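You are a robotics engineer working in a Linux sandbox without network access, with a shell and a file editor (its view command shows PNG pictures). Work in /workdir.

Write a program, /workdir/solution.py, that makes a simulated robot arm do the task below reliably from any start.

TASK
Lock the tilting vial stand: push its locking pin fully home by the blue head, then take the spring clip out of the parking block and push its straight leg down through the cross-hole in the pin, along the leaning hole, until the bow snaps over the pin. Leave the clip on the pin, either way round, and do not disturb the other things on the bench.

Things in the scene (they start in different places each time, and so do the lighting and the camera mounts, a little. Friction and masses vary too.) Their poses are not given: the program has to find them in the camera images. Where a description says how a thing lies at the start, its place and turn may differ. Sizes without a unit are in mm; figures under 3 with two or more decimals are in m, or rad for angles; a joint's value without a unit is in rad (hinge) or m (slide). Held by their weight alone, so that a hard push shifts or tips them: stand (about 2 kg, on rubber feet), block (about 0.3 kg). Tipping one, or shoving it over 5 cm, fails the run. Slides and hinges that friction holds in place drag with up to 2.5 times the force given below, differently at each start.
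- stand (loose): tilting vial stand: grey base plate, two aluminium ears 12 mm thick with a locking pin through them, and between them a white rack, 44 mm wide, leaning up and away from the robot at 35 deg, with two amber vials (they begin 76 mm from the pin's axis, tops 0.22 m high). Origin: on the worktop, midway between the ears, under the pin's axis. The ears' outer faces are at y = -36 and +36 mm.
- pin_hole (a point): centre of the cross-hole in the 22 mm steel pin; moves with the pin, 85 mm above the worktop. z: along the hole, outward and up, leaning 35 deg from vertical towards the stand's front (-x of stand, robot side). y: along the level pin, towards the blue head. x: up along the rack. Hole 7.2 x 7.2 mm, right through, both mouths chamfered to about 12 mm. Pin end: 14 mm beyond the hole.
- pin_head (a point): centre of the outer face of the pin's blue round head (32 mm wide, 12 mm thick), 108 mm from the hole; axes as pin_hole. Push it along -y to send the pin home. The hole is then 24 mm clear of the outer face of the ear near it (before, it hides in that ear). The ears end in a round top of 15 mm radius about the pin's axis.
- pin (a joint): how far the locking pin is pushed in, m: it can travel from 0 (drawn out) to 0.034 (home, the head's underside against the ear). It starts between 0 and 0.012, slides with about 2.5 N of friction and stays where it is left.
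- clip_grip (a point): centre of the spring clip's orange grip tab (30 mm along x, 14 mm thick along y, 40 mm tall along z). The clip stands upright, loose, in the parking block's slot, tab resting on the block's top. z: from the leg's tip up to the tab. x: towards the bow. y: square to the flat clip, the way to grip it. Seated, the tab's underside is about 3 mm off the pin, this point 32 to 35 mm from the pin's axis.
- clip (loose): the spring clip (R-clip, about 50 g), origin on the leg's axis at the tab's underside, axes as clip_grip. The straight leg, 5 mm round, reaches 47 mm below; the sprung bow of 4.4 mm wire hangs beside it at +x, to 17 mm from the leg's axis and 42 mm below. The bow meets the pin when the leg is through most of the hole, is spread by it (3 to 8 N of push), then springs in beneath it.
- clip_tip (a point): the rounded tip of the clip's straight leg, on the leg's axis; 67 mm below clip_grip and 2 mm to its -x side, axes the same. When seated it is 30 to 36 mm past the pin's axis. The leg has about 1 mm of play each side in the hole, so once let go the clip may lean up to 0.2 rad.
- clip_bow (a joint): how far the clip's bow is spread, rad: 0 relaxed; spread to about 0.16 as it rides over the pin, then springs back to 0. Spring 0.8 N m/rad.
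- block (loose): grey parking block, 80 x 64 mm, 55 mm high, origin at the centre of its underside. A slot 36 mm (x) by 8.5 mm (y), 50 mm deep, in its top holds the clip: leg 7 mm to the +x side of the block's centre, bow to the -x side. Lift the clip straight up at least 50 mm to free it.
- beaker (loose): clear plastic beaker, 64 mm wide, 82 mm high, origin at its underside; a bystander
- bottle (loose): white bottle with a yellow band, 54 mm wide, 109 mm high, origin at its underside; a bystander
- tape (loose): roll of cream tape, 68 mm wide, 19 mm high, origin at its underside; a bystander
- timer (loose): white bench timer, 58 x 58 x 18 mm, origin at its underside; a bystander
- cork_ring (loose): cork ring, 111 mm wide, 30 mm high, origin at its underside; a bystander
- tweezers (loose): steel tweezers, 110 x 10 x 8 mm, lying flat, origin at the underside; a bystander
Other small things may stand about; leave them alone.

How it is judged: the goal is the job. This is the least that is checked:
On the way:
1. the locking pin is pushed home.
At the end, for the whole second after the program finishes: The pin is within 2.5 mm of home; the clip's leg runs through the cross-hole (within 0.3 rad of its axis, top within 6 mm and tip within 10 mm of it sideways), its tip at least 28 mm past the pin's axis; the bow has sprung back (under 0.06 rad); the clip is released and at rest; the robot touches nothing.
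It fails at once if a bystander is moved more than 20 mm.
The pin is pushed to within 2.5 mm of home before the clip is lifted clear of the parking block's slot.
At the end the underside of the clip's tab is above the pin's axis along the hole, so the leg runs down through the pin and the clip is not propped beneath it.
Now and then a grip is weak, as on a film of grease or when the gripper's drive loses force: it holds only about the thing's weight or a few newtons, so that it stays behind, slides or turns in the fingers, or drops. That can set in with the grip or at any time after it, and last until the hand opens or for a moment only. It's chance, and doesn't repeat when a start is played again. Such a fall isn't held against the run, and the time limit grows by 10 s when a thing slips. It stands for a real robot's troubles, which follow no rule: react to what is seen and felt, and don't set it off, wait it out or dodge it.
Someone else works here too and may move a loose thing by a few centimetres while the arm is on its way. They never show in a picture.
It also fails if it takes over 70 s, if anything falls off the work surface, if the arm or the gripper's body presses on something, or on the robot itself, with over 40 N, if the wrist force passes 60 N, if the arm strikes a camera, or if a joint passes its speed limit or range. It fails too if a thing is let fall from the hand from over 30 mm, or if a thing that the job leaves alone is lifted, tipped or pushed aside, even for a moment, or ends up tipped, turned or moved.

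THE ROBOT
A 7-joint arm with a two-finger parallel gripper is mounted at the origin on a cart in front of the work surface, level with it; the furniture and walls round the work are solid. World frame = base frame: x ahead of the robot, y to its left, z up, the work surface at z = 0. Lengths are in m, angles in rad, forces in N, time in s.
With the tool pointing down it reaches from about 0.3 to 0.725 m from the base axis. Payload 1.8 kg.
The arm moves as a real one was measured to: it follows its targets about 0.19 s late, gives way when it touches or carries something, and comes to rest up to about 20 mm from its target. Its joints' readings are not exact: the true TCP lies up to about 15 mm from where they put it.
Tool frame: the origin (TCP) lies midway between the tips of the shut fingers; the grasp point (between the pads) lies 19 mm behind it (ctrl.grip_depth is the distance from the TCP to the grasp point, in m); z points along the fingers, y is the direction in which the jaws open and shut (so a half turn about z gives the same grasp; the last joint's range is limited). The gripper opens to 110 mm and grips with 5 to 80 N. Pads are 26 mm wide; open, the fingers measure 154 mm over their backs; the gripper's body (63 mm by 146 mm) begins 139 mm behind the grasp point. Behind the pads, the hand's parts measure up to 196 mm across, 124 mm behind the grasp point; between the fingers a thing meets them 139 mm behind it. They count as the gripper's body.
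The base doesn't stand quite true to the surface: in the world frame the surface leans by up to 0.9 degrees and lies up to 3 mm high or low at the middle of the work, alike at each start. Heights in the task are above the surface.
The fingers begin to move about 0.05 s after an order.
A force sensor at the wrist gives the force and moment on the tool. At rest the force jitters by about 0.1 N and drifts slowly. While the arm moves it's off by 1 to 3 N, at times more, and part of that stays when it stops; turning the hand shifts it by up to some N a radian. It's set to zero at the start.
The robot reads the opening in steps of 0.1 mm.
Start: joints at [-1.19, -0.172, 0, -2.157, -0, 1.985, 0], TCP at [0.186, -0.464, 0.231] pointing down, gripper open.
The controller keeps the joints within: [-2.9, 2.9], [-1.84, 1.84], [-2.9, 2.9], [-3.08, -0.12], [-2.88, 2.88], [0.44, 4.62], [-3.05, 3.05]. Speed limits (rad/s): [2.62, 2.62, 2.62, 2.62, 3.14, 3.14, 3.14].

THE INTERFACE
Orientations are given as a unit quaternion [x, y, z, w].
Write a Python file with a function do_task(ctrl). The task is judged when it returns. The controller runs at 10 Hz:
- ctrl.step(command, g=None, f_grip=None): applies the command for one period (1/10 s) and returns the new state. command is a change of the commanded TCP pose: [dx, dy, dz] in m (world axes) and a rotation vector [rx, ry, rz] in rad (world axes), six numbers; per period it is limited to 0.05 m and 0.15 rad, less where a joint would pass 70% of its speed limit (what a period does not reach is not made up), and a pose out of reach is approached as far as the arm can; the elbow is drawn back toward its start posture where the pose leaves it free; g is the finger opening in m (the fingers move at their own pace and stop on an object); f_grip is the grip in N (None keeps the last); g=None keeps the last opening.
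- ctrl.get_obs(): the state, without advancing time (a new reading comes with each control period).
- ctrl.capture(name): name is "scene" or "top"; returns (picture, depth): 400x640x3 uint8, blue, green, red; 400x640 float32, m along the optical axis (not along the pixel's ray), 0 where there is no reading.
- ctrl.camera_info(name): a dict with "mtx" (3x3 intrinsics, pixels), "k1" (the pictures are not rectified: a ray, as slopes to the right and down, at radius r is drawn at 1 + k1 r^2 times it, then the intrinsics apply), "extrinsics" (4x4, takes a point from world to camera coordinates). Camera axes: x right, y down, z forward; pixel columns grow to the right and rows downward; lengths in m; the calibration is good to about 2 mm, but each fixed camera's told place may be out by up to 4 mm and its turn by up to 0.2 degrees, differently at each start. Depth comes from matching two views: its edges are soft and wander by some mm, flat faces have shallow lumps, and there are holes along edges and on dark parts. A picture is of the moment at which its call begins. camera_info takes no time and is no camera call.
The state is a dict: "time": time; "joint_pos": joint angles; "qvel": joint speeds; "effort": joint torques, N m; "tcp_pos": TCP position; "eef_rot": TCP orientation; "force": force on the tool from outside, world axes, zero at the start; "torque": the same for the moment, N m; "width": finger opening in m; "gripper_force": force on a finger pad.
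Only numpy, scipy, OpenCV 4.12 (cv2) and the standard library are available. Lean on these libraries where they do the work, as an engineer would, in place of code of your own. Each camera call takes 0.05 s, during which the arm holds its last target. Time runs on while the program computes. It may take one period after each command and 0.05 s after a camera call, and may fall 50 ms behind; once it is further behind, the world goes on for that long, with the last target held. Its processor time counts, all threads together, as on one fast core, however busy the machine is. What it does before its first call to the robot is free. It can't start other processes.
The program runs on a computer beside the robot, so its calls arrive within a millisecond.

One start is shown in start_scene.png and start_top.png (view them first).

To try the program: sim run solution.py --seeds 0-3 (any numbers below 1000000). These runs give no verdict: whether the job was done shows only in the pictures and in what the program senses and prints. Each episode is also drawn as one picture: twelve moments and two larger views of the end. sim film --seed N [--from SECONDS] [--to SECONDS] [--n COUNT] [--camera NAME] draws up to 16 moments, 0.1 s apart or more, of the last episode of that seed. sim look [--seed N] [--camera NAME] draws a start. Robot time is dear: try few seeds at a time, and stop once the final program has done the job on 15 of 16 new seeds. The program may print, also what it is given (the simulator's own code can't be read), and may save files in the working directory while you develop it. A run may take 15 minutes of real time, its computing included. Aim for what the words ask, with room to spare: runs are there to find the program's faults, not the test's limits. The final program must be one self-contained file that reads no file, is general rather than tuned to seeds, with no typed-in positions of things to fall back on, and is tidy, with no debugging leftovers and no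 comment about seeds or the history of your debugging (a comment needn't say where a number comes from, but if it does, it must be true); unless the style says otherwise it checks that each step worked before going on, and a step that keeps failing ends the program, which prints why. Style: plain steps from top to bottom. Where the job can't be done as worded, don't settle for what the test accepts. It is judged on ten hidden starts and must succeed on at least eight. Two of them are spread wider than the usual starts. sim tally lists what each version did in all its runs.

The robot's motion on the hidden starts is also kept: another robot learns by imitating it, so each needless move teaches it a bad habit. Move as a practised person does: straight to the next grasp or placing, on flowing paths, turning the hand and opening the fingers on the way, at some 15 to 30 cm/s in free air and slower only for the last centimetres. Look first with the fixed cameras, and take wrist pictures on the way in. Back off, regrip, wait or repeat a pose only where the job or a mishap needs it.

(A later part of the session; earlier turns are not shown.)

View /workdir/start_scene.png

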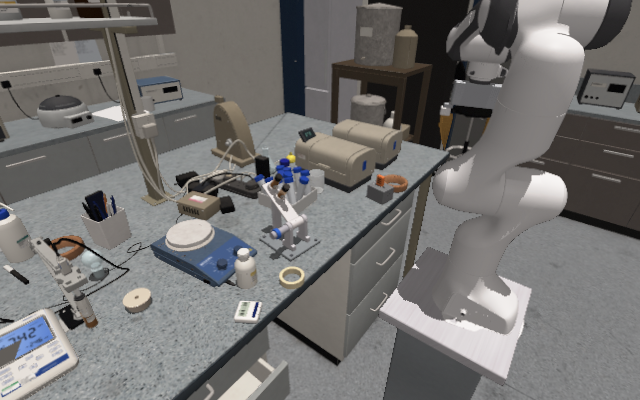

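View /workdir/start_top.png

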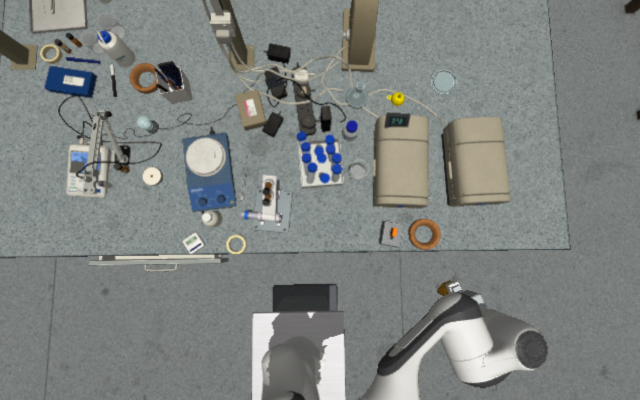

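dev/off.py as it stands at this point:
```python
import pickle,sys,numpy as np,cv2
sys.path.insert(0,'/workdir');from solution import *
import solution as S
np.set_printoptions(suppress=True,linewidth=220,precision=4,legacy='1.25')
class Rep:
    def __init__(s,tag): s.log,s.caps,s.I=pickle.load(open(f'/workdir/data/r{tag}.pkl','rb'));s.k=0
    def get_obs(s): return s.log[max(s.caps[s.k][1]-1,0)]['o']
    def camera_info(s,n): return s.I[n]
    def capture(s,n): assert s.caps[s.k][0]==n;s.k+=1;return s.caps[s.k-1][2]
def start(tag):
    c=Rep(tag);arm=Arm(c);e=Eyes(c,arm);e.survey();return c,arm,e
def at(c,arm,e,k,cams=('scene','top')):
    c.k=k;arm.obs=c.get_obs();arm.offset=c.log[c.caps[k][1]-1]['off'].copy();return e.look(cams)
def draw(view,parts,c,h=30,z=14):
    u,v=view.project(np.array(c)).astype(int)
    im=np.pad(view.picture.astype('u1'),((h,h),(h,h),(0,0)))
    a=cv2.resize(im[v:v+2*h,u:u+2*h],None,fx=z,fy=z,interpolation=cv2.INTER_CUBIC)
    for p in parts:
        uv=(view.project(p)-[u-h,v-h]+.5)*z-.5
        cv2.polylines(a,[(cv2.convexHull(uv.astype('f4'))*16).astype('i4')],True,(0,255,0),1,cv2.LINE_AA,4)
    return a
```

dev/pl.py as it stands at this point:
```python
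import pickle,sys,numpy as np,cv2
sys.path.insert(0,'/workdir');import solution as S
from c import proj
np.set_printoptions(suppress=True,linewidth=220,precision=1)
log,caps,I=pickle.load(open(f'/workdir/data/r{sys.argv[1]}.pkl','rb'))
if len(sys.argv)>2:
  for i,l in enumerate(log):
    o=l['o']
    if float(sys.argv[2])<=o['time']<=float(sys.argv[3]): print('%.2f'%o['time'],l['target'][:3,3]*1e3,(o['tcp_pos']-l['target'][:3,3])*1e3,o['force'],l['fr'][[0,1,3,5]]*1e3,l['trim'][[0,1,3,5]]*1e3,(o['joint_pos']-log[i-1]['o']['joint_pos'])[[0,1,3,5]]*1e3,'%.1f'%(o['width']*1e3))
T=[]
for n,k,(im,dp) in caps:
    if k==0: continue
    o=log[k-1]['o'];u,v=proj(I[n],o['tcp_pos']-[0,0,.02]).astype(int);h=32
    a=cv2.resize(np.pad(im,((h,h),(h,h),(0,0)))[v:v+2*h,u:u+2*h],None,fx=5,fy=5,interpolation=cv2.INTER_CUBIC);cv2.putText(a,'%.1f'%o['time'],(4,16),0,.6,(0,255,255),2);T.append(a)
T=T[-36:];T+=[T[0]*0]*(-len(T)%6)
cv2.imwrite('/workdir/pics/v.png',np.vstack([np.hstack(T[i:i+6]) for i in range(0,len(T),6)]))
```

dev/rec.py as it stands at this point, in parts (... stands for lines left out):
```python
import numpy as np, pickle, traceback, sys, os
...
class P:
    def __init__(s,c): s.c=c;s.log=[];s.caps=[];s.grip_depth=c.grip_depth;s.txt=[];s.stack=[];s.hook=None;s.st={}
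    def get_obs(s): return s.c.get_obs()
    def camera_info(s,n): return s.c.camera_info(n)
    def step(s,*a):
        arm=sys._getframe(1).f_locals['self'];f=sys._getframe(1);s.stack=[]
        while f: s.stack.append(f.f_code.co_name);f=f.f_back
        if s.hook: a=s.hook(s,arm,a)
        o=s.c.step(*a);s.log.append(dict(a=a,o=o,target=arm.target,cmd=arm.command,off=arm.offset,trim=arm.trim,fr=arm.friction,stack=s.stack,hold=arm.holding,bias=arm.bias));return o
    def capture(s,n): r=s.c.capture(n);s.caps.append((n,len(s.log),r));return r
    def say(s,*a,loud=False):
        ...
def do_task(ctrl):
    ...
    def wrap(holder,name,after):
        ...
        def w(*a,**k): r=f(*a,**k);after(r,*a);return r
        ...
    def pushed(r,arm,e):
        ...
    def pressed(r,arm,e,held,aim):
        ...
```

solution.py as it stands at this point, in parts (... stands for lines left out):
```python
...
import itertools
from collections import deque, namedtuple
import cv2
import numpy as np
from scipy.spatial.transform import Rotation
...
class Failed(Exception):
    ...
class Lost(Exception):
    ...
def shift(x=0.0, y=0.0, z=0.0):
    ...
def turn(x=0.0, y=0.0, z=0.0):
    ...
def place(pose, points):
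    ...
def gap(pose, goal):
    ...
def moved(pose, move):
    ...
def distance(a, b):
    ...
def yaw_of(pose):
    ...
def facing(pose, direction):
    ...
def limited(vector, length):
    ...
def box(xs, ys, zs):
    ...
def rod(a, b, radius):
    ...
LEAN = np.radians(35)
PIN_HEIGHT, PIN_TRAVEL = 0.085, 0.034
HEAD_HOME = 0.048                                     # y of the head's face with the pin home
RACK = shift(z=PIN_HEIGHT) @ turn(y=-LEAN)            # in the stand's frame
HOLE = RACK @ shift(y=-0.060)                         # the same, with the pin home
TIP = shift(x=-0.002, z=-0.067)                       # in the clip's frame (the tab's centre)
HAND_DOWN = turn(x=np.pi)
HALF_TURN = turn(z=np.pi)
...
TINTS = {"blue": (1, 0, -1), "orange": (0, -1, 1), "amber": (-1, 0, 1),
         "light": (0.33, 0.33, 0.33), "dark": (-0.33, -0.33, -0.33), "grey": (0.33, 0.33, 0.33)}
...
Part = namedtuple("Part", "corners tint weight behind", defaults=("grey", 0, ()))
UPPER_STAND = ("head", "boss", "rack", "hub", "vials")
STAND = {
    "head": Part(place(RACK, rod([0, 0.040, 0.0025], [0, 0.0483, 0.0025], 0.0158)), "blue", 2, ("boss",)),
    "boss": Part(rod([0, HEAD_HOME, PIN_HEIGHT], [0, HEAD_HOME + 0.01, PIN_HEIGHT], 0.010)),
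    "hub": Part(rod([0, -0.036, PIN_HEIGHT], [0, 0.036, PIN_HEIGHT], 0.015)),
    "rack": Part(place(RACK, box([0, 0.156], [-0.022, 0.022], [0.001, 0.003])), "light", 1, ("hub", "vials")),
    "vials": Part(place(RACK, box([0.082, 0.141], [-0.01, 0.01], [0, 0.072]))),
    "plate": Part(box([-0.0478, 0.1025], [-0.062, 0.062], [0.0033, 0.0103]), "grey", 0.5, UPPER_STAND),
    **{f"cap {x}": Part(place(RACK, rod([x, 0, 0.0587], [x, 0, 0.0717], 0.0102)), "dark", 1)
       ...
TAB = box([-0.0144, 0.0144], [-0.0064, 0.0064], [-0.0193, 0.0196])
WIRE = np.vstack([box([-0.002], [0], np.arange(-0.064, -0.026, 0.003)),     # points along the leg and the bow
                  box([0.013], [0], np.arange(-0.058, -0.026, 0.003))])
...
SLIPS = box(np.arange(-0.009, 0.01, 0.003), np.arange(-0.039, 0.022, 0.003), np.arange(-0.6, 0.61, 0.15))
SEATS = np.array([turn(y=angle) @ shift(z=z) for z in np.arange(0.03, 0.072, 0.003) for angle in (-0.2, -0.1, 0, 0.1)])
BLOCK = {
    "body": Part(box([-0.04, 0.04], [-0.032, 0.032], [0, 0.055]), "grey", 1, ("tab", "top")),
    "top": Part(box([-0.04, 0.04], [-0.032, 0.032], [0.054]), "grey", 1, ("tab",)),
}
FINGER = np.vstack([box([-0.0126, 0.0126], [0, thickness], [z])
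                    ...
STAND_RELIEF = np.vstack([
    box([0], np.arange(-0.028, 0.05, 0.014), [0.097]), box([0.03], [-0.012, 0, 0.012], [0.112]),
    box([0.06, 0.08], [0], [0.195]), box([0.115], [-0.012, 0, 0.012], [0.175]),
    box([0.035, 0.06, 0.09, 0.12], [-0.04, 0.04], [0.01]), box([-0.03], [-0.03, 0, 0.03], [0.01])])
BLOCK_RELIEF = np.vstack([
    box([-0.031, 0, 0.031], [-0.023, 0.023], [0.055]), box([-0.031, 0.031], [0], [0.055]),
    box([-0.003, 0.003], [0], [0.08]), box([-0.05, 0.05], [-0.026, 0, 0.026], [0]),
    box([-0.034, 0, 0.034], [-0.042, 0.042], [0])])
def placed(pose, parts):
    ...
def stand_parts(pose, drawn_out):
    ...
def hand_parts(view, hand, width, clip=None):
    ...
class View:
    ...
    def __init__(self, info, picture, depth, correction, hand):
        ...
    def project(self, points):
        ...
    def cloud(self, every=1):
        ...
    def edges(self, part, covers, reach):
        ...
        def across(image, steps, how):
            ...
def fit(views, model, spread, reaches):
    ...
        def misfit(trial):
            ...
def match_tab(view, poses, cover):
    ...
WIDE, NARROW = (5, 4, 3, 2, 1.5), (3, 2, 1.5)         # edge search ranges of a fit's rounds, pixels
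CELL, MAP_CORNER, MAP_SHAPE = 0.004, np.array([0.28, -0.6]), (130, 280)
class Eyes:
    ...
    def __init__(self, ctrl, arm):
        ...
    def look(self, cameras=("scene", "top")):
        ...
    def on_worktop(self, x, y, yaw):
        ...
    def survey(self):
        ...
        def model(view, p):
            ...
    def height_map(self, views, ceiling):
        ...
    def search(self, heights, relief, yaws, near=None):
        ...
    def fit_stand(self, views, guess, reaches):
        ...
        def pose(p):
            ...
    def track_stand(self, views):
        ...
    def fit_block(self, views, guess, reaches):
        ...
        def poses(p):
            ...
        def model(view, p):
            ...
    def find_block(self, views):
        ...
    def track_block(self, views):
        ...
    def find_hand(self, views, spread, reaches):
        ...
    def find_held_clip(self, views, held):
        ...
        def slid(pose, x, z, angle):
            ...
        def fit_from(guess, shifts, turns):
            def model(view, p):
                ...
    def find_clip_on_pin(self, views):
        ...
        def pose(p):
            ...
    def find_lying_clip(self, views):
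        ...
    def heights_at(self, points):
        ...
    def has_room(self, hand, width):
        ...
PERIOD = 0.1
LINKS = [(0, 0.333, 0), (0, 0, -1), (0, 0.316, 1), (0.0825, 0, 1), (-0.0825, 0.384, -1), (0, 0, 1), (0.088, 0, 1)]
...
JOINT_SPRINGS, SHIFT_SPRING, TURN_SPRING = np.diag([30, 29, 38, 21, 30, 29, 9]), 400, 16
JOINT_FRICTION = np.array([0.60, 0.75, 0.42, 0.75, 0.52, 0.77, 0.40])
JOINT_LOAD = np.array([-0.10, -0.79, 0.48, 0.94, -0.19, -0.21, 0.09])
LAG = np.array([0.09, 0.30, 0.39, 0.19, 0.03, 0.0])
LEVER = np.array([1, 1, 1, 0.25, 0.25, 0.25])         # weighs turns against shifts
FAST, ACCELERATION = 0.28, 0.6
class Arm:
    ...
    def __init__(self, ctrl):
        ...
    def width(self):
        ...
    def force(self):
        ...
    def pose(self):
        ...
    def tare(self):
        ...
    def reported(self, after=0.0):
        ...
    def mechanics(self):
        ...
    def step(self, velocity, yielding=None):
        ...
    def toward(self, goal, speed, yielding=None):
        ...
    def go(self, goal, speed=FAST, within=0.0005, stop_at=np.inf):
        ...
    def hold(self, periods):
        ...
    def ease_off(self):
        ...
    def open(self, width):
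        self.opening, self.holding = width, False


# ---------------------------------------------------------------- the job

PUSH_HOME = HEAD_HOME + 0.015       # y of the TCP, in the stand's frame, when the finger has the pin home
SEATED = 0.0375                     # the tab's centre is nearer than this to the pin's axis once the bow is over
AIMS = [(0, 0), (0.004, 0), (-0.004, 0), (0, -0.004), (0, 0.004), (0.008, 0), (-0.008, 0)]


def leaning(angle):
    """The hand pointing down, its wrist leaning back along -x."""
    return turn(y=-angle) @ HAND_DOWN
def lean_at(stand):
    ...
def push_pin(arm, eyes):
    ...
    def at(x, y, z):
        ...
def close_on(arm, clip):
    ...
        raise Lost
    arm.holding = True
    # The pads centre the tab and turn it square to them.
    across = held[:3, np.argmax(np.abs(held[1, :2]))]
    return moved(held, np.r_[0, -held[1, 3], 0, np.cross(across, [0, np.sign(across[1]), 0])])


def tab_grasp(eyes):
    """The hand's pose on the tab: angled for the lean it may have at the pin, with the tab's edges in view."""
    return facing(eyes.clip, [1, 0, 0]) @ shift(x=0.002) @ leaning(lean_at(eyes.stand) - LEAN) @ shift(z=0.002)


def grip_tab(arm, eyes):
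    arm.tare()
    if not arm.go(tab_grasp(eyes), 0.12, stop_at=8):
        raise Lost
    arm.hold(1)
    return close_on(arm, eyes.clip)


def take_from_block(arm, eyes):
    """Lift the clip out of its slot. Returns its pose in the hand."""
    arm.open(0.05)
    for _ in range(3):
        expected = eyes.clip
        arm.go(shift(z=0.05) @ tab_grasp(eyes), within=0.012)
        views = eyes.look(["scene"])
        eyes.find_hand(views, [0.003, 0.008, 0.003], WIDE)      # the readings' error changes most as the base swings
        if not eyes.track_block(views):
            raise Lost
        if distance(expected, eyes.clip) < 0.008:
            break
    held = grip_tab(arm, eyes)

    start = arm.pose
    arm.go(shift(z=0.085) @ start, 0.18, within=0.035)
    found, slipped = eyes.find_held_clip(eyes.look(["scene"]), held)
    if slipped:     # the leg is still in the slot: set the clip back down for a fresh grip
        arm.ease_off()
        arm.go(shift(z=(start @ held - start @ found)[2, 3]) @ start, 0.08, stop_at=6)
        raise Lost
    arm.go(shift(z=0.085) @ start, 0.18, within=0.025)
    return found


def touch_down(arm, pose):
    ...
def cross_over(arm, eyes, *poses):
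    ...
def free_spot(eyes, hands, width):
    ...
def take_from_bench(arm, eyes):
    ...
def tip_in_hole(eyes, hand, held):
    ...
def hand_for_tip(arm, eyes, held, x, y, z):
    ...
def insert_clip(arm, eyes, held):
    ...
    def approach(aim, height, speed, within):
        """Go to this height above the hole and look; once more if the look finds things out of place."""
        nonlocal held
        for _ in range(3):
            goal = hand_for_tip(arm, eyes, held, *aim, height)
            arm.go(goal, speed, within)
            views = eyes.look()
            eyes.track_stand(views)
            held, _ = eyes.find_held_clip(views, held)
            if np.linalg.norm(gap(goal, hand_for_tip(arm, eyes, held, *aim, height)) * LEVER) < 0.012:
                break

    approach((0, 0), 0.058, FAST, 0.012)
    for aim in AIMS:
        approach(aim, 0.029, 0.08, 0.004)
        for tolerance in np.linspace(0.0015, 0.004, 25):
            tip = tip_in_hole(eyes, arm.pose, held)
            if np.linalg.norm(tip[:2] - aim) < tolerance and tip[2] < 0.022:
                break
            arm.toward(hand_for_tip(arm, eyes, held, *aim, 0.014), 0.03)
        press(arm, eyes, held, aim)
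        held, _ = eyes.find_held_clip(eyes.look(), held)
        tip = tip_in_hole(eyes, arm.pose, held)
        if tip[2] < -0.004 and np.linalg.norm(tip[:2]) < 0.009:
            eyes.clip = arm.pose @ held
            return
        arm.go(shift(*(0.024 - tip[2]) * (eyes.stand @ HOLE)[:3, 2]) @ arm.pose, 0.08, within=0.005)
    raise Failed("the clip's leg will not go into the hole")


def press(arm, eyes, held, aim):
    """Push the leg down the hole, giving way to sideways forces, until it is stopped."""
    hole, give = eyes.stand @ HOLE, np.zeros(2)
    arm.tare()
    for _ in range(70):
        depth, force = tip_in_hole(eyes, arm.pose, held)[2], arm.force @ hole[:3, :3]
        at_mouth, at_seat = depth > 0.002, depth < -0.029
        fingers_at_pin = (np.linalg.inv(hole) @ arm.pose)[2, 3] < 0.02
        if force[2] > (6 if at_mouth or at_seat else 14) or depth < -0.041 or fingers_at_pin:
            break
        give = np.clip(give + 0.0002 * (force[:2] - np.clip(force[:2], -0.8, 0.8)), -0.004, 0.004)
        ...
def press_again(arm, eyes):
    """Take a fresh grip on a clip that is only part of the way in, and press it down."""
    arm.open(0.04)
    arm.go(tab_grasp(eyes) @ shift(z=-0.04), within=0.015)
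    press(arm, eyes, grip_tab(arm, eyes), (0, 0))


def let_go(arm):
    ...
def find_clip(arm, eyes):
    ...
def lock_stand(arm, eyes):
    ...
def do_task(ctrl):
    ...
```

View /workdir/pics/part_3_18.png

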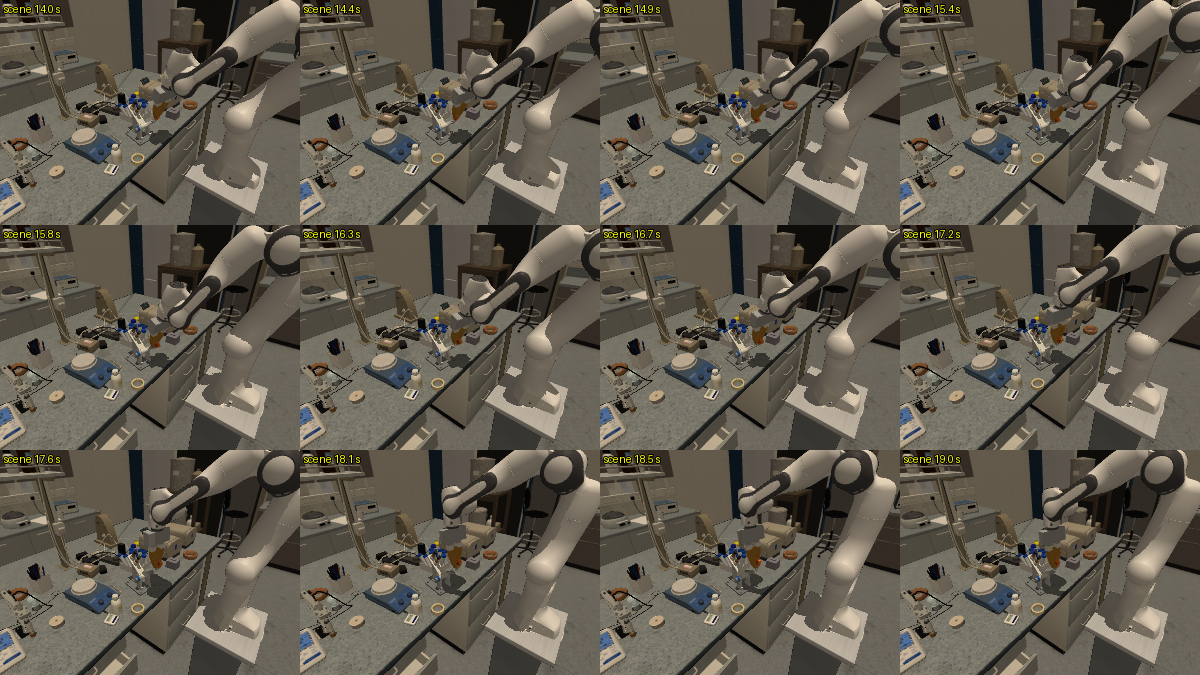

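```bash
cd /workdir && grep -h "find seated" data/*.txt | cut -c1-50; python3 - <<'E'
s=open('solution.py').read()
old=s[s.index("        press(arm, eyes, held, aim)\n        held, _"):s.index("        arm.go(shift(*(0.024 - tip[2])")]
new='''        press(arm, eyes, held, aim)
        tip = tip_in_hole(eyes, arm.pose, held)
        if tip[2] < -0.004:
            eyes.clip = arm.pose @ held
            return
'''
s=s.replace(old,new).replace("SEATED = 0.0375  ","SEATED = 0.035   ")
open('solution.py','w').write(s)
E
sed -i 's/def capture(s,n): r=s.c.capture(n);s.caps.append((n,len(s.log),r));return r/def capture(s,n): r=s.c.capture(n);len(s.caps)<26 and s.caps.append((n,len(s.log),r));return r/' dev/rec.py; rm data/r64186.pkl; sim run dev/rec.py --seeds 18 2>&1 | tail -60
```

```text
17.1 find seated [-6.8  1.2 30.5] out -0.2 stand [
16.3 find seated [-6.9  1.2 30.3] out 0.1 stand [5
19.0 find seated [-6.4  0.8 31.3] out 0.2 stand [4
17.6 find seated [-6.5  1.4 29.4] out -1.5 stand [
34.3 find seated [-2.5  2.9 31.9] out 2.1 stand [5
16.6 find seated [-6.4  1.6 31.3] out 0.3 stand [4
16.3 find seated [-6.5  1.1 30.6] out 0.3 stand [5
15.2 find seated [-7.1  1.2 31.4] out -1.0 stand [
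15.5 find seated [-6.1  1.2 30.2] out -0.2 stand [
18.1 find seated [-6.4  0.8 29.8] out 0.4 stand [4
15.5 find seated [-7.6  0.4 29.6] out -0.3 stand [
15.3 find seated [-6.7  0.3 30.3] out 0.4 stand [4
seed 18: ran (28.27 s, 0.28 s of it while the program computed)
  peaks (forces smoothed over 0.04 s; joint_speed as a share of its limit): {'wrist_N': 5.48, 'joint_speed': 0.69}; upsets: ['stand was moved 35 mm at 2.4 s']
  printed:
    0.0 stand [453.   43.1  -0.3] -12 out 23.5 clip [ 476.3 -248.5   74.1] -178
    6.8 pushed out 0.6 stand [483.1  59.6] Fmax 5.2 off [-3.7  3.2 -6.4]
    9.5 grip [-0.6  0.  -4. ] err 0.1 w 11.8 F [-0.3  0.3 -0.2]
    11.5 SLIPPED [-2.2  0.  -6.9] -12.4
    15.6 press (0, 0) mouthF [0.5 0.4 0.5] mid [  0.2  -0.2 -20.1   0.4   0.3   0.8] snap 0.8 end [  0.4  -0.  -43.1   0.4   0.2   0.1] held [-2.1  0.  -5.4] -12.4
    16.5 find part way [-16.1  -0.9  57.7] out -0.0 stand [483.3  59.8] clip [427.   10.1 123.2] [-0.7  0.2  0.7] j4 -2.93
    18.1 grip [-5.5  0.   3.7] err 1.3 w 11.4 F [-1.2  0.   1.5]
    The clip is not firmly in the fingers; looking for it.
    21.3 find part way [-16.6  -0.3  51.4] out 0.1 stand [483.2  59.8] clip [430.2   9.9 117.7] [-0.7  0.2  0.6] j4 -3.07
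    23.1 grip [-5.5  0.   6.1] err 1.8 w 10.0 F [-0.9 -0.3  1.4]
    26.0 press (0, 0) mouthF  mid [  1.7   0.1 -22.   -0.2   0.5   0.7] snap 1.5 end [ -1.    1.1 -43.   -0.1  -0.7  -1.6] held [-5.5  0.   6.1] -15.2
    26.9 find seated [-6.5  0.1 29.1] out 0.1 stand [483.2  59.8] clip [450.7   5.8 104.9] [-0.7  0.2  0.7] j4 -3.07
    Done: the pin is home and the clip is seated.
    tag 64186
seed 18 drawn, picture: /workdir/pics/film_39_18.png
1 run
```

```bash
cd /workdir && cat > dev/pr.py <<'E'
from off import *
np.set_printoptions(precision=1)
c,arm,e=start(sys.argv[1])
for i,l in enumerate(c.log):
    o=l['o']
    if float(sys.argv[2])<o['time']<float(sys.argv[3]):
        T=l['target'];R=Rotation.from_quat(o['eef_rot']).as_matrix()
        print('%.1f'%o['time'],l['stack'][2],T[:3,3]*1e3,(o['tcp_pos']-T[:3,3])*1e3,'lean %.0f %.0f'%(np.degrees(np.arctan2(T[0,2],-T[2,2])),np.degrees(np.arctan2(R[0,2],-R[2,2]))),'F',o['force'],'w %.1f'%(o['width']*1e3),'j4 %.2f'%o['joint_pos'][3],l['off']*1e3)
E
python3 dev/pr.py 64186 15 27; cd dev; python3 pl.py 64186
```

View /workdir/pics/v.png

```text
15.1 press [462.4  -2.8 110.2] [-5.6  1.2  9.2] lean 21 21 F [ 0.3 -0.7  0.2] w 15.5 j4 -2.89 [-3.5  6.9 -7.8]
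15.2 press [463.7  -3.1 108.1] [-5.   1.1  8. ] lean 21 21 F [ 0.9 -0.8 -0.3] w 15.5 j4 -2.89 [-3.5  6.9 -7.8]
15.3 press [465.1  -3.4 106. ] [-4.7  1.2  7.3] lean 21 21 F [ 0.2 -0.2 -0.6] w 15.5 j4 -2.88 [-3.5  6.9 -7.8]
15.4 press [466.5  -3.7 104. ] [-4.6  1.2  7. ] lean 21 21 F [ 0.2 -0.6 -0.1] w 15.5 j4 -2.88 [-3.5  6.9 -7.8]
15.5 press [467.9  -4.  101.9] [-4.4  1.1  7.1] lean 21 21 F [-0.1 -0.2  0.2] w 15.5 j4 -2.88 [-3.5  6.9 -7.8]
15.6 press [469.2  -4.3  99.8] [-4.3  0.9  7.2] lean 21 21 F [ 0.5 -0.3 -0.2] w 15.5 j4 -2.87 [-3.5  6.9 -7.8]
15.7 let_go [464.9  -3.3 107.1] [ 1.3 -0.5 -2. ] lean 21 21 F [ 0.6 -0.4 -0.6] w 24.6 j4 -2.87 [-3.5  6.9 -7.8]
15.8 let_go [464.9  -3.3 107.1] [ 1.6 -0.6 -2.8] lean 21 21 F [-0.  -0.2 -0.3] w 37.7 j4 -2.87 [-3.5  6.9 -7.8]
15.9 go [462.8  -2.9 112.6] [ 4.6 -1.6 -7.5] lean 21 21 F [ 0.1 -0.4  0. ] w 39.3 j4 -2.87 [-3.5  6.9 -7.8]
16.0 go [458.5  -2.  123.8] [  8.2  -3.1 -17. ] lean 21 21 F [ 0.6 -0.6 -0.6] w 39.5 j4 -2.87 [-3.5  6.9 -7.8]
16.1 go [452.9  -0.8 138.4] [  9.3  -4.5 -27.3] lean 21 21 F [ 0.5 -0.2 -1.3] w 39.6 j4 -2.87 [-3.5  6.9 -7.8]
16.2 go [449.1   0.  148.5] [  7.8  -4.9 -27.7] lean 21 20 F [ 0.7  0.  -1.3] w 39.6 j4 -2.87 [-3.5  6.9 -7.8]
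16.3 go [446.4   0.6 155.4] [  6.1  -4.5 -20.7] lean 21 21 F [0.4 0.1 0. ] w 39.6 j4 -2.87 [-3.5  6.9 -7.8]
16.4 go [444.6   1.  160.1] [  4.5  -3.7 -11.7] lean 21 21 F [ 0.4 -1.2  0.6] w 39.6 j4 -2.87 [-3.5  6.9 -7.8]
16.5 go [443.4   1.2 163.4] [ 2.9 -3.  -4.4] lean 21 21 F [0.5 0.  0.1] w 39.6 j4 -2.87 [-3.5  6.9 -7.8]
16.7 go [439.5   2.  165.7] [ 3.6 -2.5  3.4] lean 23 22 F [-0.1 -0.6  0.3] w 39.8 j4 -2.87 [-3.5  6.9 -7.8]
16.8 go [433.2   3.2 166.8] [ 9.  -3.5  3.1] lean 25 22 F [ 1.  -0.6 -0.2] w 40.0 j4 -2.87 [-3.5  6.9 -7.8]
16.9 go [425.1   4.8 165.7] [14.8 -4.3  3.9] lean 28 23 F [ 1.3 -1.4  0.1] w 40.0 j4 -2.90 [-3.5  6.9 -7.8]
17.0 go [419.6   5.9 164.8] [17.9 -2.1  4.1] lean 31 25 F [-0.1  1.3  0.4] w 40.0 j4 -2.94 [-3.5  6.9 -7.8]
17.1 go [415.8   6.6 164.3] [14.3 -7.4  3.1] lean 32 27 F [ 0.1 -0.1 -1.1] w 40.0 j4 -3.00 [-3.5  6.9 -7.8]
17.2 go [415.8   6.5 159.6] [  8.4 -13.5   9.2] lean 34 28 F [-0.4 -0.8 -0.6] w 40.0 j4 -3.03 [-3.5  6.9 -7.8]
17.3 go [419.9   5.6 151.2] [  3.5 -13.7  20.2] lean 34 31 F [ 0.2 -1.   0.7] w 40.0 j4 -3.05 [-3.5  6.9 -7.8]
17.4 go [425.    4.4 143.2] [ -2.5 -10.4  25.5] lean 34 32 F [ 0.4 -0.2  0.2] w 40.0 j4 -3.07 [-3.5  6.9 -7.8]
17.5 go [428.6   3.6 137.7] [-4.1 -7.3 26.8] lean 35 33 F [ 0.4 -1.4  0.1] w 40.0 j4 -3.07 [-3.5  6.9 -7.8]
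17.6 go [431.    3.  133.9] [-3.8 -2.5 24.2] lean 35 33 F [-0.2  1.1  0.3] w 40.0 j4 -3.07 [-3.5  6.9 -7.8]
17.7 go [432.7   2.7 131.3] [-4.4  0.5 18.1] lean 35 33 F [-0.1  0.2 -0.2] w 40.0 j4 -3.07 [-3.5  6.9 -7.8]
17.8 grip_tab [432.7   2.7 131.3] [-2.9  0.3 11.2] lean 35 32 F [-0.1  0.  -0.2] w 40.0 j4 -3.07 [-3.5  6.9 -7.8]
17.9 close_on [432.7   2.7 131.3] [-1.4 -0.8  7. ] lean 35 32 F [ 0.8 -0.4 -0.3] w 30.9 j4 -3.06 [-3.5  6.9 -7.8]
18.0 close_on [432.7   2.7 131.3] [0.5 0.6 5.9] lean 35 32 F [-0.6  0.7  1.4] w 11.6 j4 -3.05 [-3.5  6.9 -7.8]
18.1 close_on [432.7   2.7 131.3] [0.8 1.2 5.2] lean 35 32 F [-0.7 -0.   1.3] w 11.4 j4 -3.05 [-3.5  6.9 -7.8]
18.2 press [433.7   2.5 131.5] [-0.   1.5  5.3] lean 34 32 F [0.3 0.1 0.5] w 13.3 j4 -3.05 [-3.5  6.9 -7.8]
18.3 press [434.9   2.3 131.8] [-0.1  1.4  5.9] lean 33 32 F [-0.4 -0.3 -0. ] w 14.0 j4 -3.05 [-3.5  6.9 -7.8]
18.4 press [436.    2.1 132. ] [-0.3  0.   6.3] lean 32 32 F [-0.1 -0.2 -0.4] w 14.2 j4 -3.04 [-3.5  6.9 -7.8]
18.5 press [437.1   1.9 132.2] [-0.9 -0.8  6.4] lean 31 31 F [ 0.4 -0.  -0.1] w 14.4 j4 -3.03 [-3.5  6.9 -7.8]
18.6 press [438.3   1.8 132.3] [-0.9 -0.9  6.9] lean 30 30 F [ 0.  -0.4 -0.1] w 14.3 j4 -3.01 [-3.5  6.9 -7.8]
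18.7 press [439.5   1.6 132.4] [-0.8 -0.8  7.3] lean 29 29 F [ 0.4 -0.3 -0.1] w 14.2 j4 -3.00 [-3.5  6.9 -7.8]
18.8 press [440.7   1.3 132.4] [-1.  -0.6  7.4] lean 29 28 F [-0.3 -0.1  0. ] w 14.1 j4 -2.98 [-3.5  6.9 -7.8]
18.9 press [442.    1.1 132.4] [-1.3 -0.4  7.3] lean 28 27 F [ 0.  -0.2 -0.5] w 14.1 j4 -2.97 [-3.5  6.9 -7.8]
19.0 press [443.3   0.9 132.3] [-1.5 -0.2  7.3] lean 27 26 F [0.3 0.3 0.1] w 14.0 j4 -2.95 [-3.5  6.9 -7.8]
19.1 press [444.7   0.7 132.1] [-1.8 -0.1  7.3] lean 26 26 F [ 0.5 -0.1  0.1] w 13.9 j4 -2.94 [-3.5  6.9 -7.8]
19.2 press [446.1   0.4 131.8] [-2.1  0.1  7.5] lean 25 25 F [ 0.5 -0.2  0.2] w 13.9 j4 -2.92 [-3.5  6.9 -7.8]
19.3 press [447.6   0.1 131.4] [-2.3  0.2  7.7] lean 24 24 F [ 0.8  0.  -0.4] w 13.8 j4 -2.91 [-3.5  6.9 -7.8]
19.4 press [449.2  -0.1 130.8] [-2.6  0.3  8. ] lean 24 23 F [ 0.2 -0.3  0.1] w 13.8 j4 -2.89 [-3.5  6.9 -7.8]
19.5 press [450.9  -0.5 130. ] [-2.9  0.4  8.3] lean 23 22 F [ 0.5 -0.1  0.1] w 13.7 j4 -2.88 [-3.5  6.9 -7.8]
19.6 press [452.8  -0.8 128.9] [-3.3  0.5  8.8] lean 22 21 F [ 0.7 -0.7 -0.1] w 13.5 j4 -2.86 [-3.5  6.9 -7.8]
19.7 press [454.8  -1.2 127.4] [-3.7  0.5  9.5] lean 21 21 F [-0.4 -0.7  0.2] w 13.4 j4 -2.85 [-3.5  6.9 -7.8]
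19.8 press [457.   -1.6 125.4] [-4.   0.5 10.5] lean 21 20 F [ 0.3 -0.2  0.1] w 13.3 j4 -2.83 [-3.5  6.9 -7.8]
19.9 press [459.3  -2.1 122.8] [-4.3  0.4 11.5] lean 20 19 F [-0.5 -0.3  0.5] w 13.3 j4 -2.82 [-3.5  6.9 -7.8]
20.0 press [460.8  -2.4 121. ] [-3.6  0.2 11.3] lean 20 19 F [ 0.  -0.   0.4] w 13.2 j4 -2.81 [-3.5  6.9 -7.8]
20.1 press [462.3  -2.7 119.1] [-3.5 -0.1 10.6] lean 20 18 F [ 0.4 -0.5  0.1] w 13.3 j4 -2.79 [-3.5  6.9 -7.8]
20.2 press [463.7  -3.1 117.1] [-3.1  0.4 10.3] lean 20 18 F [-0.2 -0.7  1.7] w 9.6 j4 -2.79 [-3.5  6.9 -7.8]
20.3 press [465.2  -3.4 115.1] [-2.5  1.5 10.7] lean 20 18 F [-1.1 -0.8  2.4] w 2.2 j4 -2.78 [-3.5  6.9 -7.8]
20.4 let_go [465.2  -3.4 115.1] [-0.7  2.5  9.9] lean 20 18 F [ 0.6 -0.6  0.4] w 11.1 j4 -2.78 [-3.5  6.9 -7.8]
20.5 let_go [465.2  -3.4 115.1] [0.5 3.  8.1] lean 20 18 F [ 0.2 -0.2  0. ] w 32.4 j4 -2.78 [-3.5  6.9 -7.8]
20.6 go [463.6  -2.8 120.8] [2.4 1.5 0.4] lean 20 18 F [ 0.7 -0.1 -0.1] w 35.6 j4 -2.78 [-3.5  6.9 -7.8]
20.7 go [460.4  -1.7 132.2] [  5.4   1.1 -11.2] lean 19 18 F [-0.7 -0.3 -0.6] w 35.9 j4 -2.78 [-3.5  6.9 -7.8]
20.8 go [455.6  -0.  149.3] [  9.8   1.4 -25.5] lean 19 17 F [ 1.1 -0.1 -1.3] w 36.0 j4 -2.77 [-3.5  6.9 -7.8]
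20.9 go [452.    1.2 162.4] [ 10.5   1.1 -30.3] lean 19 17 F [-0.3 -0.2 -1. ] w 36.0 j4 -2.76 [-3.5  6.9 -7.8]
21.0 go [449.5   2.1 171.3] [ 10.5   1.6 -24.3] lean 18 16 F [-1.2 -0.2 -0.9] w 36.0 j4 -2.74 [-3.5  6.9 -7.8]
21.1 go [447.7   2.7 177.5] [ 10.2   2.2 -14.2] lean 18 16 F [-0.3  0.  -0.3] w 36.0 j4 -2.72 [-3.5  6.9 -7.8]
21.2 go [446.6   3.1 181.7] [ 8.9  2.5 -5.5] lean 18 16 F [ 0.5 -0.   1.1] w 36.0 j4 -2.71 [-3.5  6.9 -7.8]
21.3 go [445.7   3.4 184.6] [ 6.9  2.6 -0.6] lean 18 16 F [-0.1  0.1  1.3] w 36.0 j4 -2.71 [-3.5  6.9 -7.8]
21.5 go [443.1   3.9 185.3] [6.  2.3 4.6] lean 19 16 F [-0.1 -0.7 -0.1] w 38.5 j4 -2.71 [-3.5  6.9 -7.8]
21.6 go [438.8   4.7 183.5] [10.3  0.5  7.3] lean 21 16 F [ 1.1 -0.8  0.6] w 39.8 j4 -2.71 [-3.5  6.9 -7.8]
21.7 go [432.9   5.6 179. ] [15.8 -0.9 11.5] lean 25 17 F [ 1.1 -0.4  0.9] w 40.0 j4 -2.73 [-3.5  6.9 -7.8]
21.8 go [426.    6.6 171.7] [22.6 -2.3 16.5] lean 29 20 F [ 2.  -1.4 -0.5] w 40.0 j4 -2.78 [-3.5  6.9 -7.8]
21.9 go [421.    7.3 166.3] [24.4 -2.4 16.5] lean 32 23 F [ 1.4 -1.   1. ] w 40.0 j4 -2.86 [-3.5  6.9 -7.8]
22.0 go [417.5   7.7 162.7] [20.  -0.5 12.7] lean 34 26 F [ 0.4  1.3 -0.6] w 40.0 j4 -2.95 [-3.5  6.9 -7.8]
22.1 go [415.2   8.1 160.2] [11.7 -6.   7.9] lean 36 29 F [-1.2  0.7 -1.3] w 40.0 j4 -3.01 [-3.5  6.9 -7.8]
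22.2 go [416.9   7.4 154. ] [  4.9 -11.6  12.3] lean 37 31 F [-0.6 -1.4 -0.3] w 40.0 j4 -3.05 [-3.5  6.9 -7.8]
22.3 go [423.    5.9 144.6] [-1.3 -8.4 21.1] lean 37 33 F [ 0.  -0.7 -0.4] w 40.0 j4 -3.07 [-3.5  6.9 -7.8]
22.4 go [428.2   4.5 137. ] [-4.2 -5.5 27.1] lean 37 34 F [-0.1  0.6  0.5] w 40.0 j4 -3.07 [-3.5  6.9 -7.8]
22.5 go [431.8   3.6 131.8] [-5.5 -2.3 27.5] lean 37 35 F [ 0.8 -0.4  1.4] w 40.0 j4 -3.07 [-3.5  6.9 -7.8]
22.6 go [434.2   2.9 128.2] [-6.9  1.8 22.8] lean 38 35 F [0.6 0.3 0.1] w 40.0 j4 -3.07 [-3.5  6.9 -7.8]
22.7 go [435.9   2.5 125.7] [-6.8  3.  17.9] lean 38 35 F [ 0.2 -0.  -0.3] w 40.0 j4 -3.06 [-3.5  6.9 -7.8]
22.8 grip_tab [435.9   2.5 125.7] [-4.1  2.1 12.8] lean 38 34 F [ 0.8 -0.4 -0.6] w 40.0 j4 -3.05 [-3.5  6.9 -7.8]
22.9 close_on [435.9   2.5 125.7] [-2.2  1.3  9.3] lean 38 34 F [ 0.3 -0.7 -0.2] w 30.9 j4 -3.04 [-3.5  6.9 -7.8]
23.0 close_on [435.9   2.5 125.7] [-0.8  2.1  7.9] lean 38 34 F [-0.9 -0.1  1.5] w 10.0 j4 -3.03 [-3.5  6.9 -7.8]
23.1 close_on [435.9   2.5 125.7] [-0.3  2.1  7.8] lean 38 34 F [-0.7  0.   1. ] w 10.0 j4 -3.03 [-3.5  6.9 -7.8]
23.2 press [436.8   2.3 126. ] [-1.1  2.2  7.5] lean 37 34 F [-1.  -0.3  1.1] w 10.0 j4 -3.03 [-3.5  6.9 -7.8]
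23.3 press [437.7   2.1 126.3] [-1.8  2.4  7.5] lean 36 34 F [-1.1 -0.3  0.4] w 10.0 j4 -3.03 [-3.5  6.9 -7.8]
23.4 press [438.6   2.  126.5] [-2.5  2.4  7.3] lean 35 33 F [-1.  -0.1  0.6] w 10.0 j4 -3.03 [-3.5  6.9 -7.8]
23.5 press [439.5   1.8 126.8] [-2.6  2.1  7.8] lean 34 32 F [-0.9 -0.2  0.7] w 10.0 j4 -3.02 [-3.5  6.9 -7.8]
23.6 press [440.4   1.6 127. ] [-2.5  1.9  8.2] lean 33 32 F [-0.2 -0.2  0.9] w 10.0 j4 -3.01 [-3.5  6.9 -7.8]
23.7 press [441.4   1.4 127.1] [-2.6  1.7  8.4] lean 32 31 F [-0.5 -0.2  0.7] w 10.0 j4 -3.00 [-3.5  6.9 -7.8]
23.8 press [442.3   1.2 127.3] [-2.6  1.5  8.5] lean 32 30 F [-0.3 -0.7  0.9] w 10.0 j4 -2.98 [-3.5  6.9 -7.8]
23.9 press [443.3   1.  127.4] [-2.6  1.3  8.6] lean 31 29 F [-0.2 -0.4  0.4] w 10.0 j4 -2.97 [-3.5  6.9 -7.8]
24.0 press [444.3   0.8 127.4] [-2.6  1.2  8.6] lean 30 28 F [-0.5 -0.3  0.3] w 10.0 j4 -2.96 [-3.5  6.9 -7.8]
24.1 press [445.4   0.6 127.4] [-2.7  1.   8.7] lean 29 27 F [-0.5 -0.5  1. ] w 10.0 j4 -2.95 [-3.5  6.9 -7.8]
24.2 press [446.4   0.4 127.4] [-2.7  1.   8.8] lean 28 27 F [-0.4 -0.5  1.2] w 10.0 j4 -2.93 [-3.5  6.9 -7.8]
24.3 press [447.5   0.2 127.3] [-2.8  0.9  9. ] lean 27 26 F [-0.9 -0.6  1.2] w 10.0 j4 -2.92 [-3.5  6.9 -7.8]
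24.4 press [448.7  -0.  127.2] [-2.9  0.9  9.1] lean 26 25 F [-0.9 -0.2  1.1] w 10.0 j4 -2.91 [-3.5  6.9 -7.8]
24.5 press [449.9  -0.3 126.9] [-3.1  0.9  9.4] lean 25 24 F [-1.4 -0.6  1.3] w 10.0 j4 -2.89 [-3.5  6.9 -7.8]
24.6 press [451.1  -0.5 126.6] [-3.2  1.   9.6] lean 25 23 F [-1.3 -0.   1.2] w 10.0 j4 -2.88 [-3.5  6.9 -7.8]
24.7 press [452.4  -0.8 126.2] [-3.5  1.   9.9] lean 24 22 F [-1.2 -0.1  1.9] w 10.0 j4 -2.86 [-3.5  6.9 -7.8]
24.8 press [453.8  -1.1 125.6] [-3.7  1.1 10.3] lean 23 22 F [-1.2 -0.2  2.1] w 10.0 j4 -2.85 [-3.5  6.9 -7.8]
24.9 press [455.3  -1.4 124.8] [-4.   1.2 10.6] lean 22 21 F [-0.9  0.4  1.2] w 10.0 j4 -2.84 [-3.5  6.9 -7.8]
25.0 press [456.3  -1.6 124.2] [-3.7  1.  10.5] lean 22 20 F [-0.8 -0.2  1.3] w 10.0 j4 -2.82 [-3.5  6.9 -7.8]
25.1 press [457.4  -1.8 123.4] [-3.2  0.7 10.2] lean 21 19 F [-0.3 -0.2  1.3] w 10.0 j4 -2.81 [-3.5  6.9 -7.8]
25.2 press [458.5  -2.  122.5] [-3.   0.5  9.6] lean 21 19 F [-0.  -0.5  0.8] w 10.0 j4 -2.80 [-3.5  6.9 -7.8]
25.3 press [459.8  -2.3 121.5] [-2.9  0.8  9.3] lean 20 18 F [-0.4 -1.1  0.7] w 10.0 j4 -2.79 [-3.5  6.9 -7.8]
25.4 press [461.1  -2.6 120.2] [-3.   1.3  9.3] lean 20 18 F [-0.4 -1.1  0.1] w 10.0 j4 -2.78 [-3.5  6.9 -7.8]
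25.5 press [462.4  -2.8 118.8] [-3.   1.4  9.4] lean 20 17 F [ 0.3 -1.2 -0.2] w 10.0 j4 -2.77 [-3.5  6.9 -7.8]
25.6 press [463.8  -3.2 117.2] [-3.4  1.4  9.4] lean 19 17 F [ 0.7 -1.1 -0.3] w 10.0 j4 -2.76 [-3.5  6.9 -7.8]
25.7 press [465.3  -3.5 115.4] [-3.7  1.5  9.7] lean 19 17 F [ 1.3 -0.5 -0.3] w 10.0 j4 -2.76 [-3.5  6.9 -7.8]
25.8 press [466.7  -3.8 113.5] [-3.6  1.6 10.2] lean 19 16 F [ 0.5 -1.   0.4] w 10.0 j4 -2.75 [-3.5  6.9 -7.8]
25.9 press [468.2  -4.1 111.6] [-3.5  1.7 10.3] lean 19 16 F [-0.  -1.7 -0.2] w 10.0 j4 -2.75 [-3.5  6.9 -7.8]
26.0 press [469.6  -4.4 109.6] [-3.5  1.8 10. ] lean 19 16 F [ 0.3 -1.1 -0.5] w 10.0 j4 -2.74 [-3.5  6.9 -7.8]
26.1 let_go [466.   -2.7 119.6] [ 1.2 -0.2 -2.1] lean 16 16 F [-0.2 -0.5 -0.5] w 19.1 j4 -2.74 [-3.5  6.9 -7.8]
26.2 let_go [466.   -2.7 119.6] [ 1.9  2.2 -2. ] lean 16 15 F [-0.5 -0.4 -0.7] w 33.9 j4 -2.73 [-3.5  6.9 -7.8]
26.3 go [464.6  -2.2 125.4] [ 5.   2.3 -3.4] lean 16 15 F [-0.1 -0.3  0.3] w 35.7 j4 -2.71 [-3.5  6.9 -7.8]
26.4 go [461.7  -1.2 137. ] [  8.5   0.5 -10.5] lean 16 14 F [ 0.9 -1.   0.1] w 36.0 j4 -2.70 [-3.5  6.9 -7.8]
26.5 go [457.8   0.2 152.4] [ 10.   -1.6 -20.8] lean 16 13 F [ 0.7 -0.3 -1.4] w 36.0 j4 -2.68 [-3.5  6.9 -7.8]
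26.6 go [455.1   1.1 163.1] [  9.3  -2.1 -22.2] lean 16 13 F [-0.1 -0.6 -1.4] w 36.0 j4 -2.67 [-3.5  6.9 -7.8]
26.7 go [453.3   1.7 170.4] [  8.7  -1.4 -16.4] lean 15 13 F [-0.5 -1.1  0.1] w 36.0 j4 -2.66 [-3.5  6.9 -7.8]
26.8 go [452.1   2.1 175.4] [ 8.  -0.6 -8.4] lean 15 13 F [ 0.7 -0.7  0.3] w 36.0 j4 -2.65 [-3.5  6.9 -7.8]
26.9 go [451.2   2.4 178.8] [ 7.  -0.4 -2.1] lean 15 13 F [0.3 0.1 0.8] w 36.0 j4 -2.64 [-3.5  6.9 -7.8]
```

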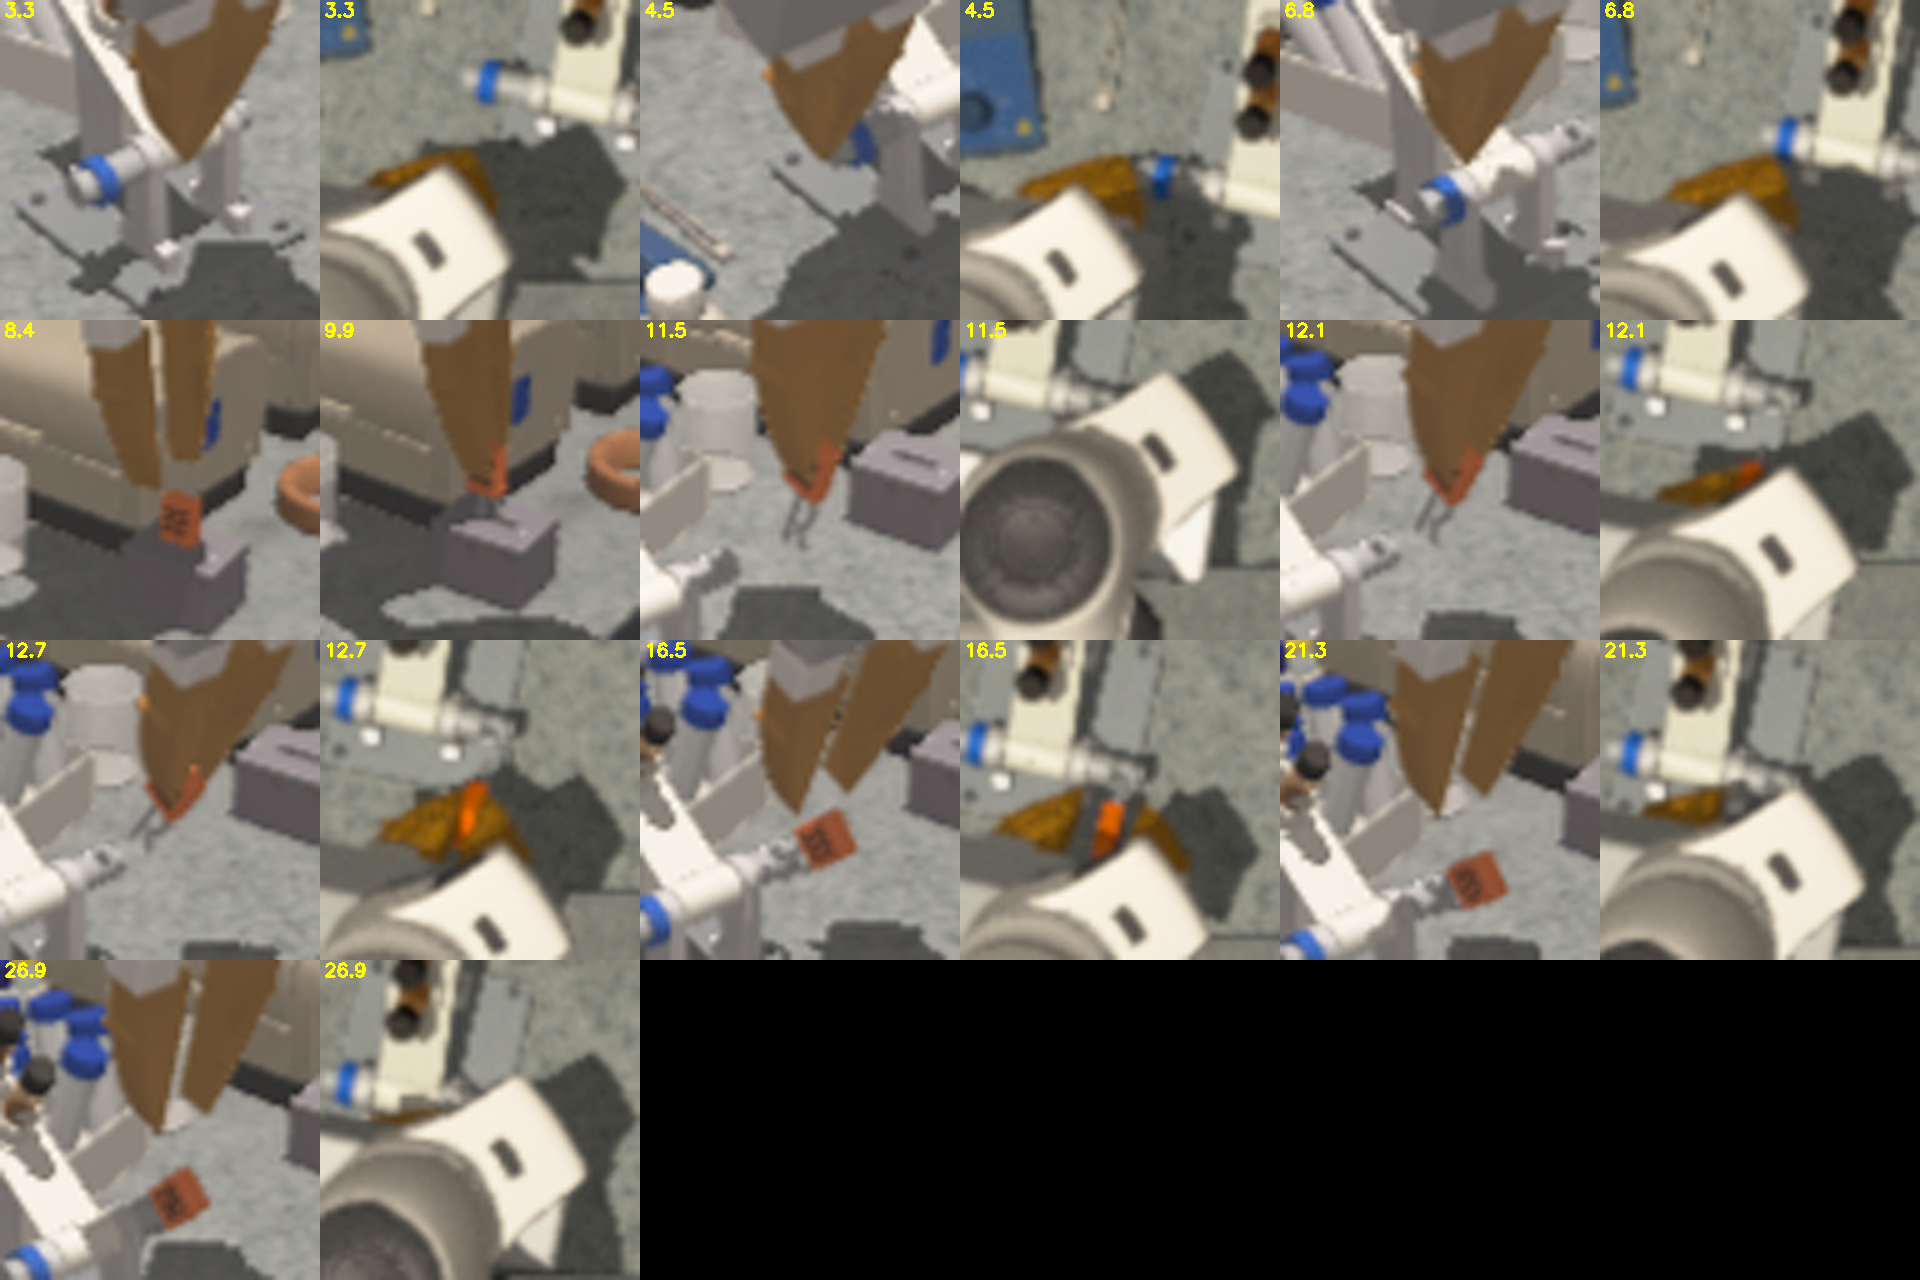

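```bash
cd /workdir && python3 - <<'E'
import pickle
log,_,_=pickle.load(open('data/r64186.pkl','rb'))
print([(round(l['o']['time'],1),round(float(l['o']['gripper_force']))) for l in log if 17.8<l['o']['time']<20.5 or 22.9<l['o']['time']<23.5])
s=open('solution.py').read()
old=s[s.index("def tab_grasp"):s.index("def take_from_block")]
new='''def tab_grasp(eyes, depth=0.002):
    """The hand's pose on the tab: angled for the lean it may have at the pin, with the tab's edges in view."""
    angle = lean_at(eyes.stand) - max(LEAN, np.arccos(eyes.clip[2, 2]))
    return facing(eyes.clip, [1, 0, 0]) @ shift(x=0.002) @ leaning(angle) @ shift(z=depth)


def grip_tab(arm, eyes, grasp):
    arm.tare()
    if not arm.go(grasp, 0.12, stop_at=8):
        raise Lost
    arm.hold(1)
    return close_on(arm, eyes.clip)


'''
s=s.replace(old,new).replace("held = grip_tab(arm, eyes)","held = grip_tab(arm, eyes, tab_grasp(eyes))")
s=s.replace('''    arm.go(tab_grasp(eyes) @ shift(z=-0.04), within=0.015)
    press(arm, eyes, grip_tab(arm, eyes), (0, 0))''','''    arm.go(tab_grasp(eyes, -0.035), within=0.015)
    press(arm, eyes, grip_tab(arm, eyes, tab_grasp(eyes, 0.007)), (0, 0))''')
open('solution.py','w').write(s)
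E
sed -i '1,4d' dev/f_press.txt; cp dev/f_press.txt dev/fault.txt;  sim run dev/rec.py --seeds 14 2>&1 | tail -60
```

```text
[(17.9, 0), (18.0, 50), (18.1, 50), (18.2, 5), (18.3, 1), (18.4, 1), (18.5, 1), (18.6, 1), (18.7, 1), (18.8, 1), (18.9, 1), (19.0, 1), (19.1, 1), (19.2, 1), (19.3, 1), (19.4, 1), (19.5, 1), (19.6, 1), (19.7, 1), (19.8, 1), (19.9, 1), (20.0, 1), (20.1, 1), (20.2, 23), (20.3, 50), (20.4, 1), (20.5, 0), (23.0, 50), (23.1, 50), (23.2, 50), (23.3, 50), (23.4, 50), (23.5, 50)]
seed 14: ran (21.07 s, 0.17 s of it while the program computed)
  peaks (forces smoothed over 0.04 s; joint_speed as a share of its limit): {'wrist_N': 9.03, 'joint_speed': 0.5}
  printed:
    0.0 stand [434.5  67.6   4.7] 2 out 30.6 clip [ 493.  -120.2   78.9] 162
    6.4 pushed out 0.3 stand [434.5  67.4] Fmax 5.6 off [-7.4  5.2 -4.2]
    8.9 grip [-2.7  0.  -3.2] err -0.6 w 11.8 F [-0.6  0.4 -0.5]
    14.6 press (0, 0) mouthF [0.5 0.8 0.4] mid [  2.2  -0.6 -22.1   0.7   0.    0.5] snap 0.9 end [  0.8  -0.3 -41.1  -0.2  -0.3   0.5] held [-2.2  0.  -3.1] -17.4
    15.5 find part way [-15.2  -1.4  57. ] out -0.1 stand [434.3  67.6] clip [392.6   5.2 128.4] [-0.7 -0.   0.7] j4 -2.93
    16.9 grip [ 1.   0.  -5.2] err 1.8 w 11.8 F [-0.9 -0.4  0.5]
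    18.8 press (0, 0) mouthF  mid [ -1.3  -0.2 -23.2  -1.6  -1.2  -1.6] snap 1.5 end [ -1.2  -0.2 -37.7   0.1   0.5   8.3] held [ 1.   0.  -5.2] -28.5
    19.7 find seated [-7.4  0.1 29.2] out 0.4 stand [434.3  67.5] clip [414.7   7.1 109.9] [-0.7 -0.   0.7] j4 -2.98
    Done: the pin is home and the clip is seated.
    tag 77343
seed 14 drawn, picture: /workdir/pics/film_40_14.png
1 run
```

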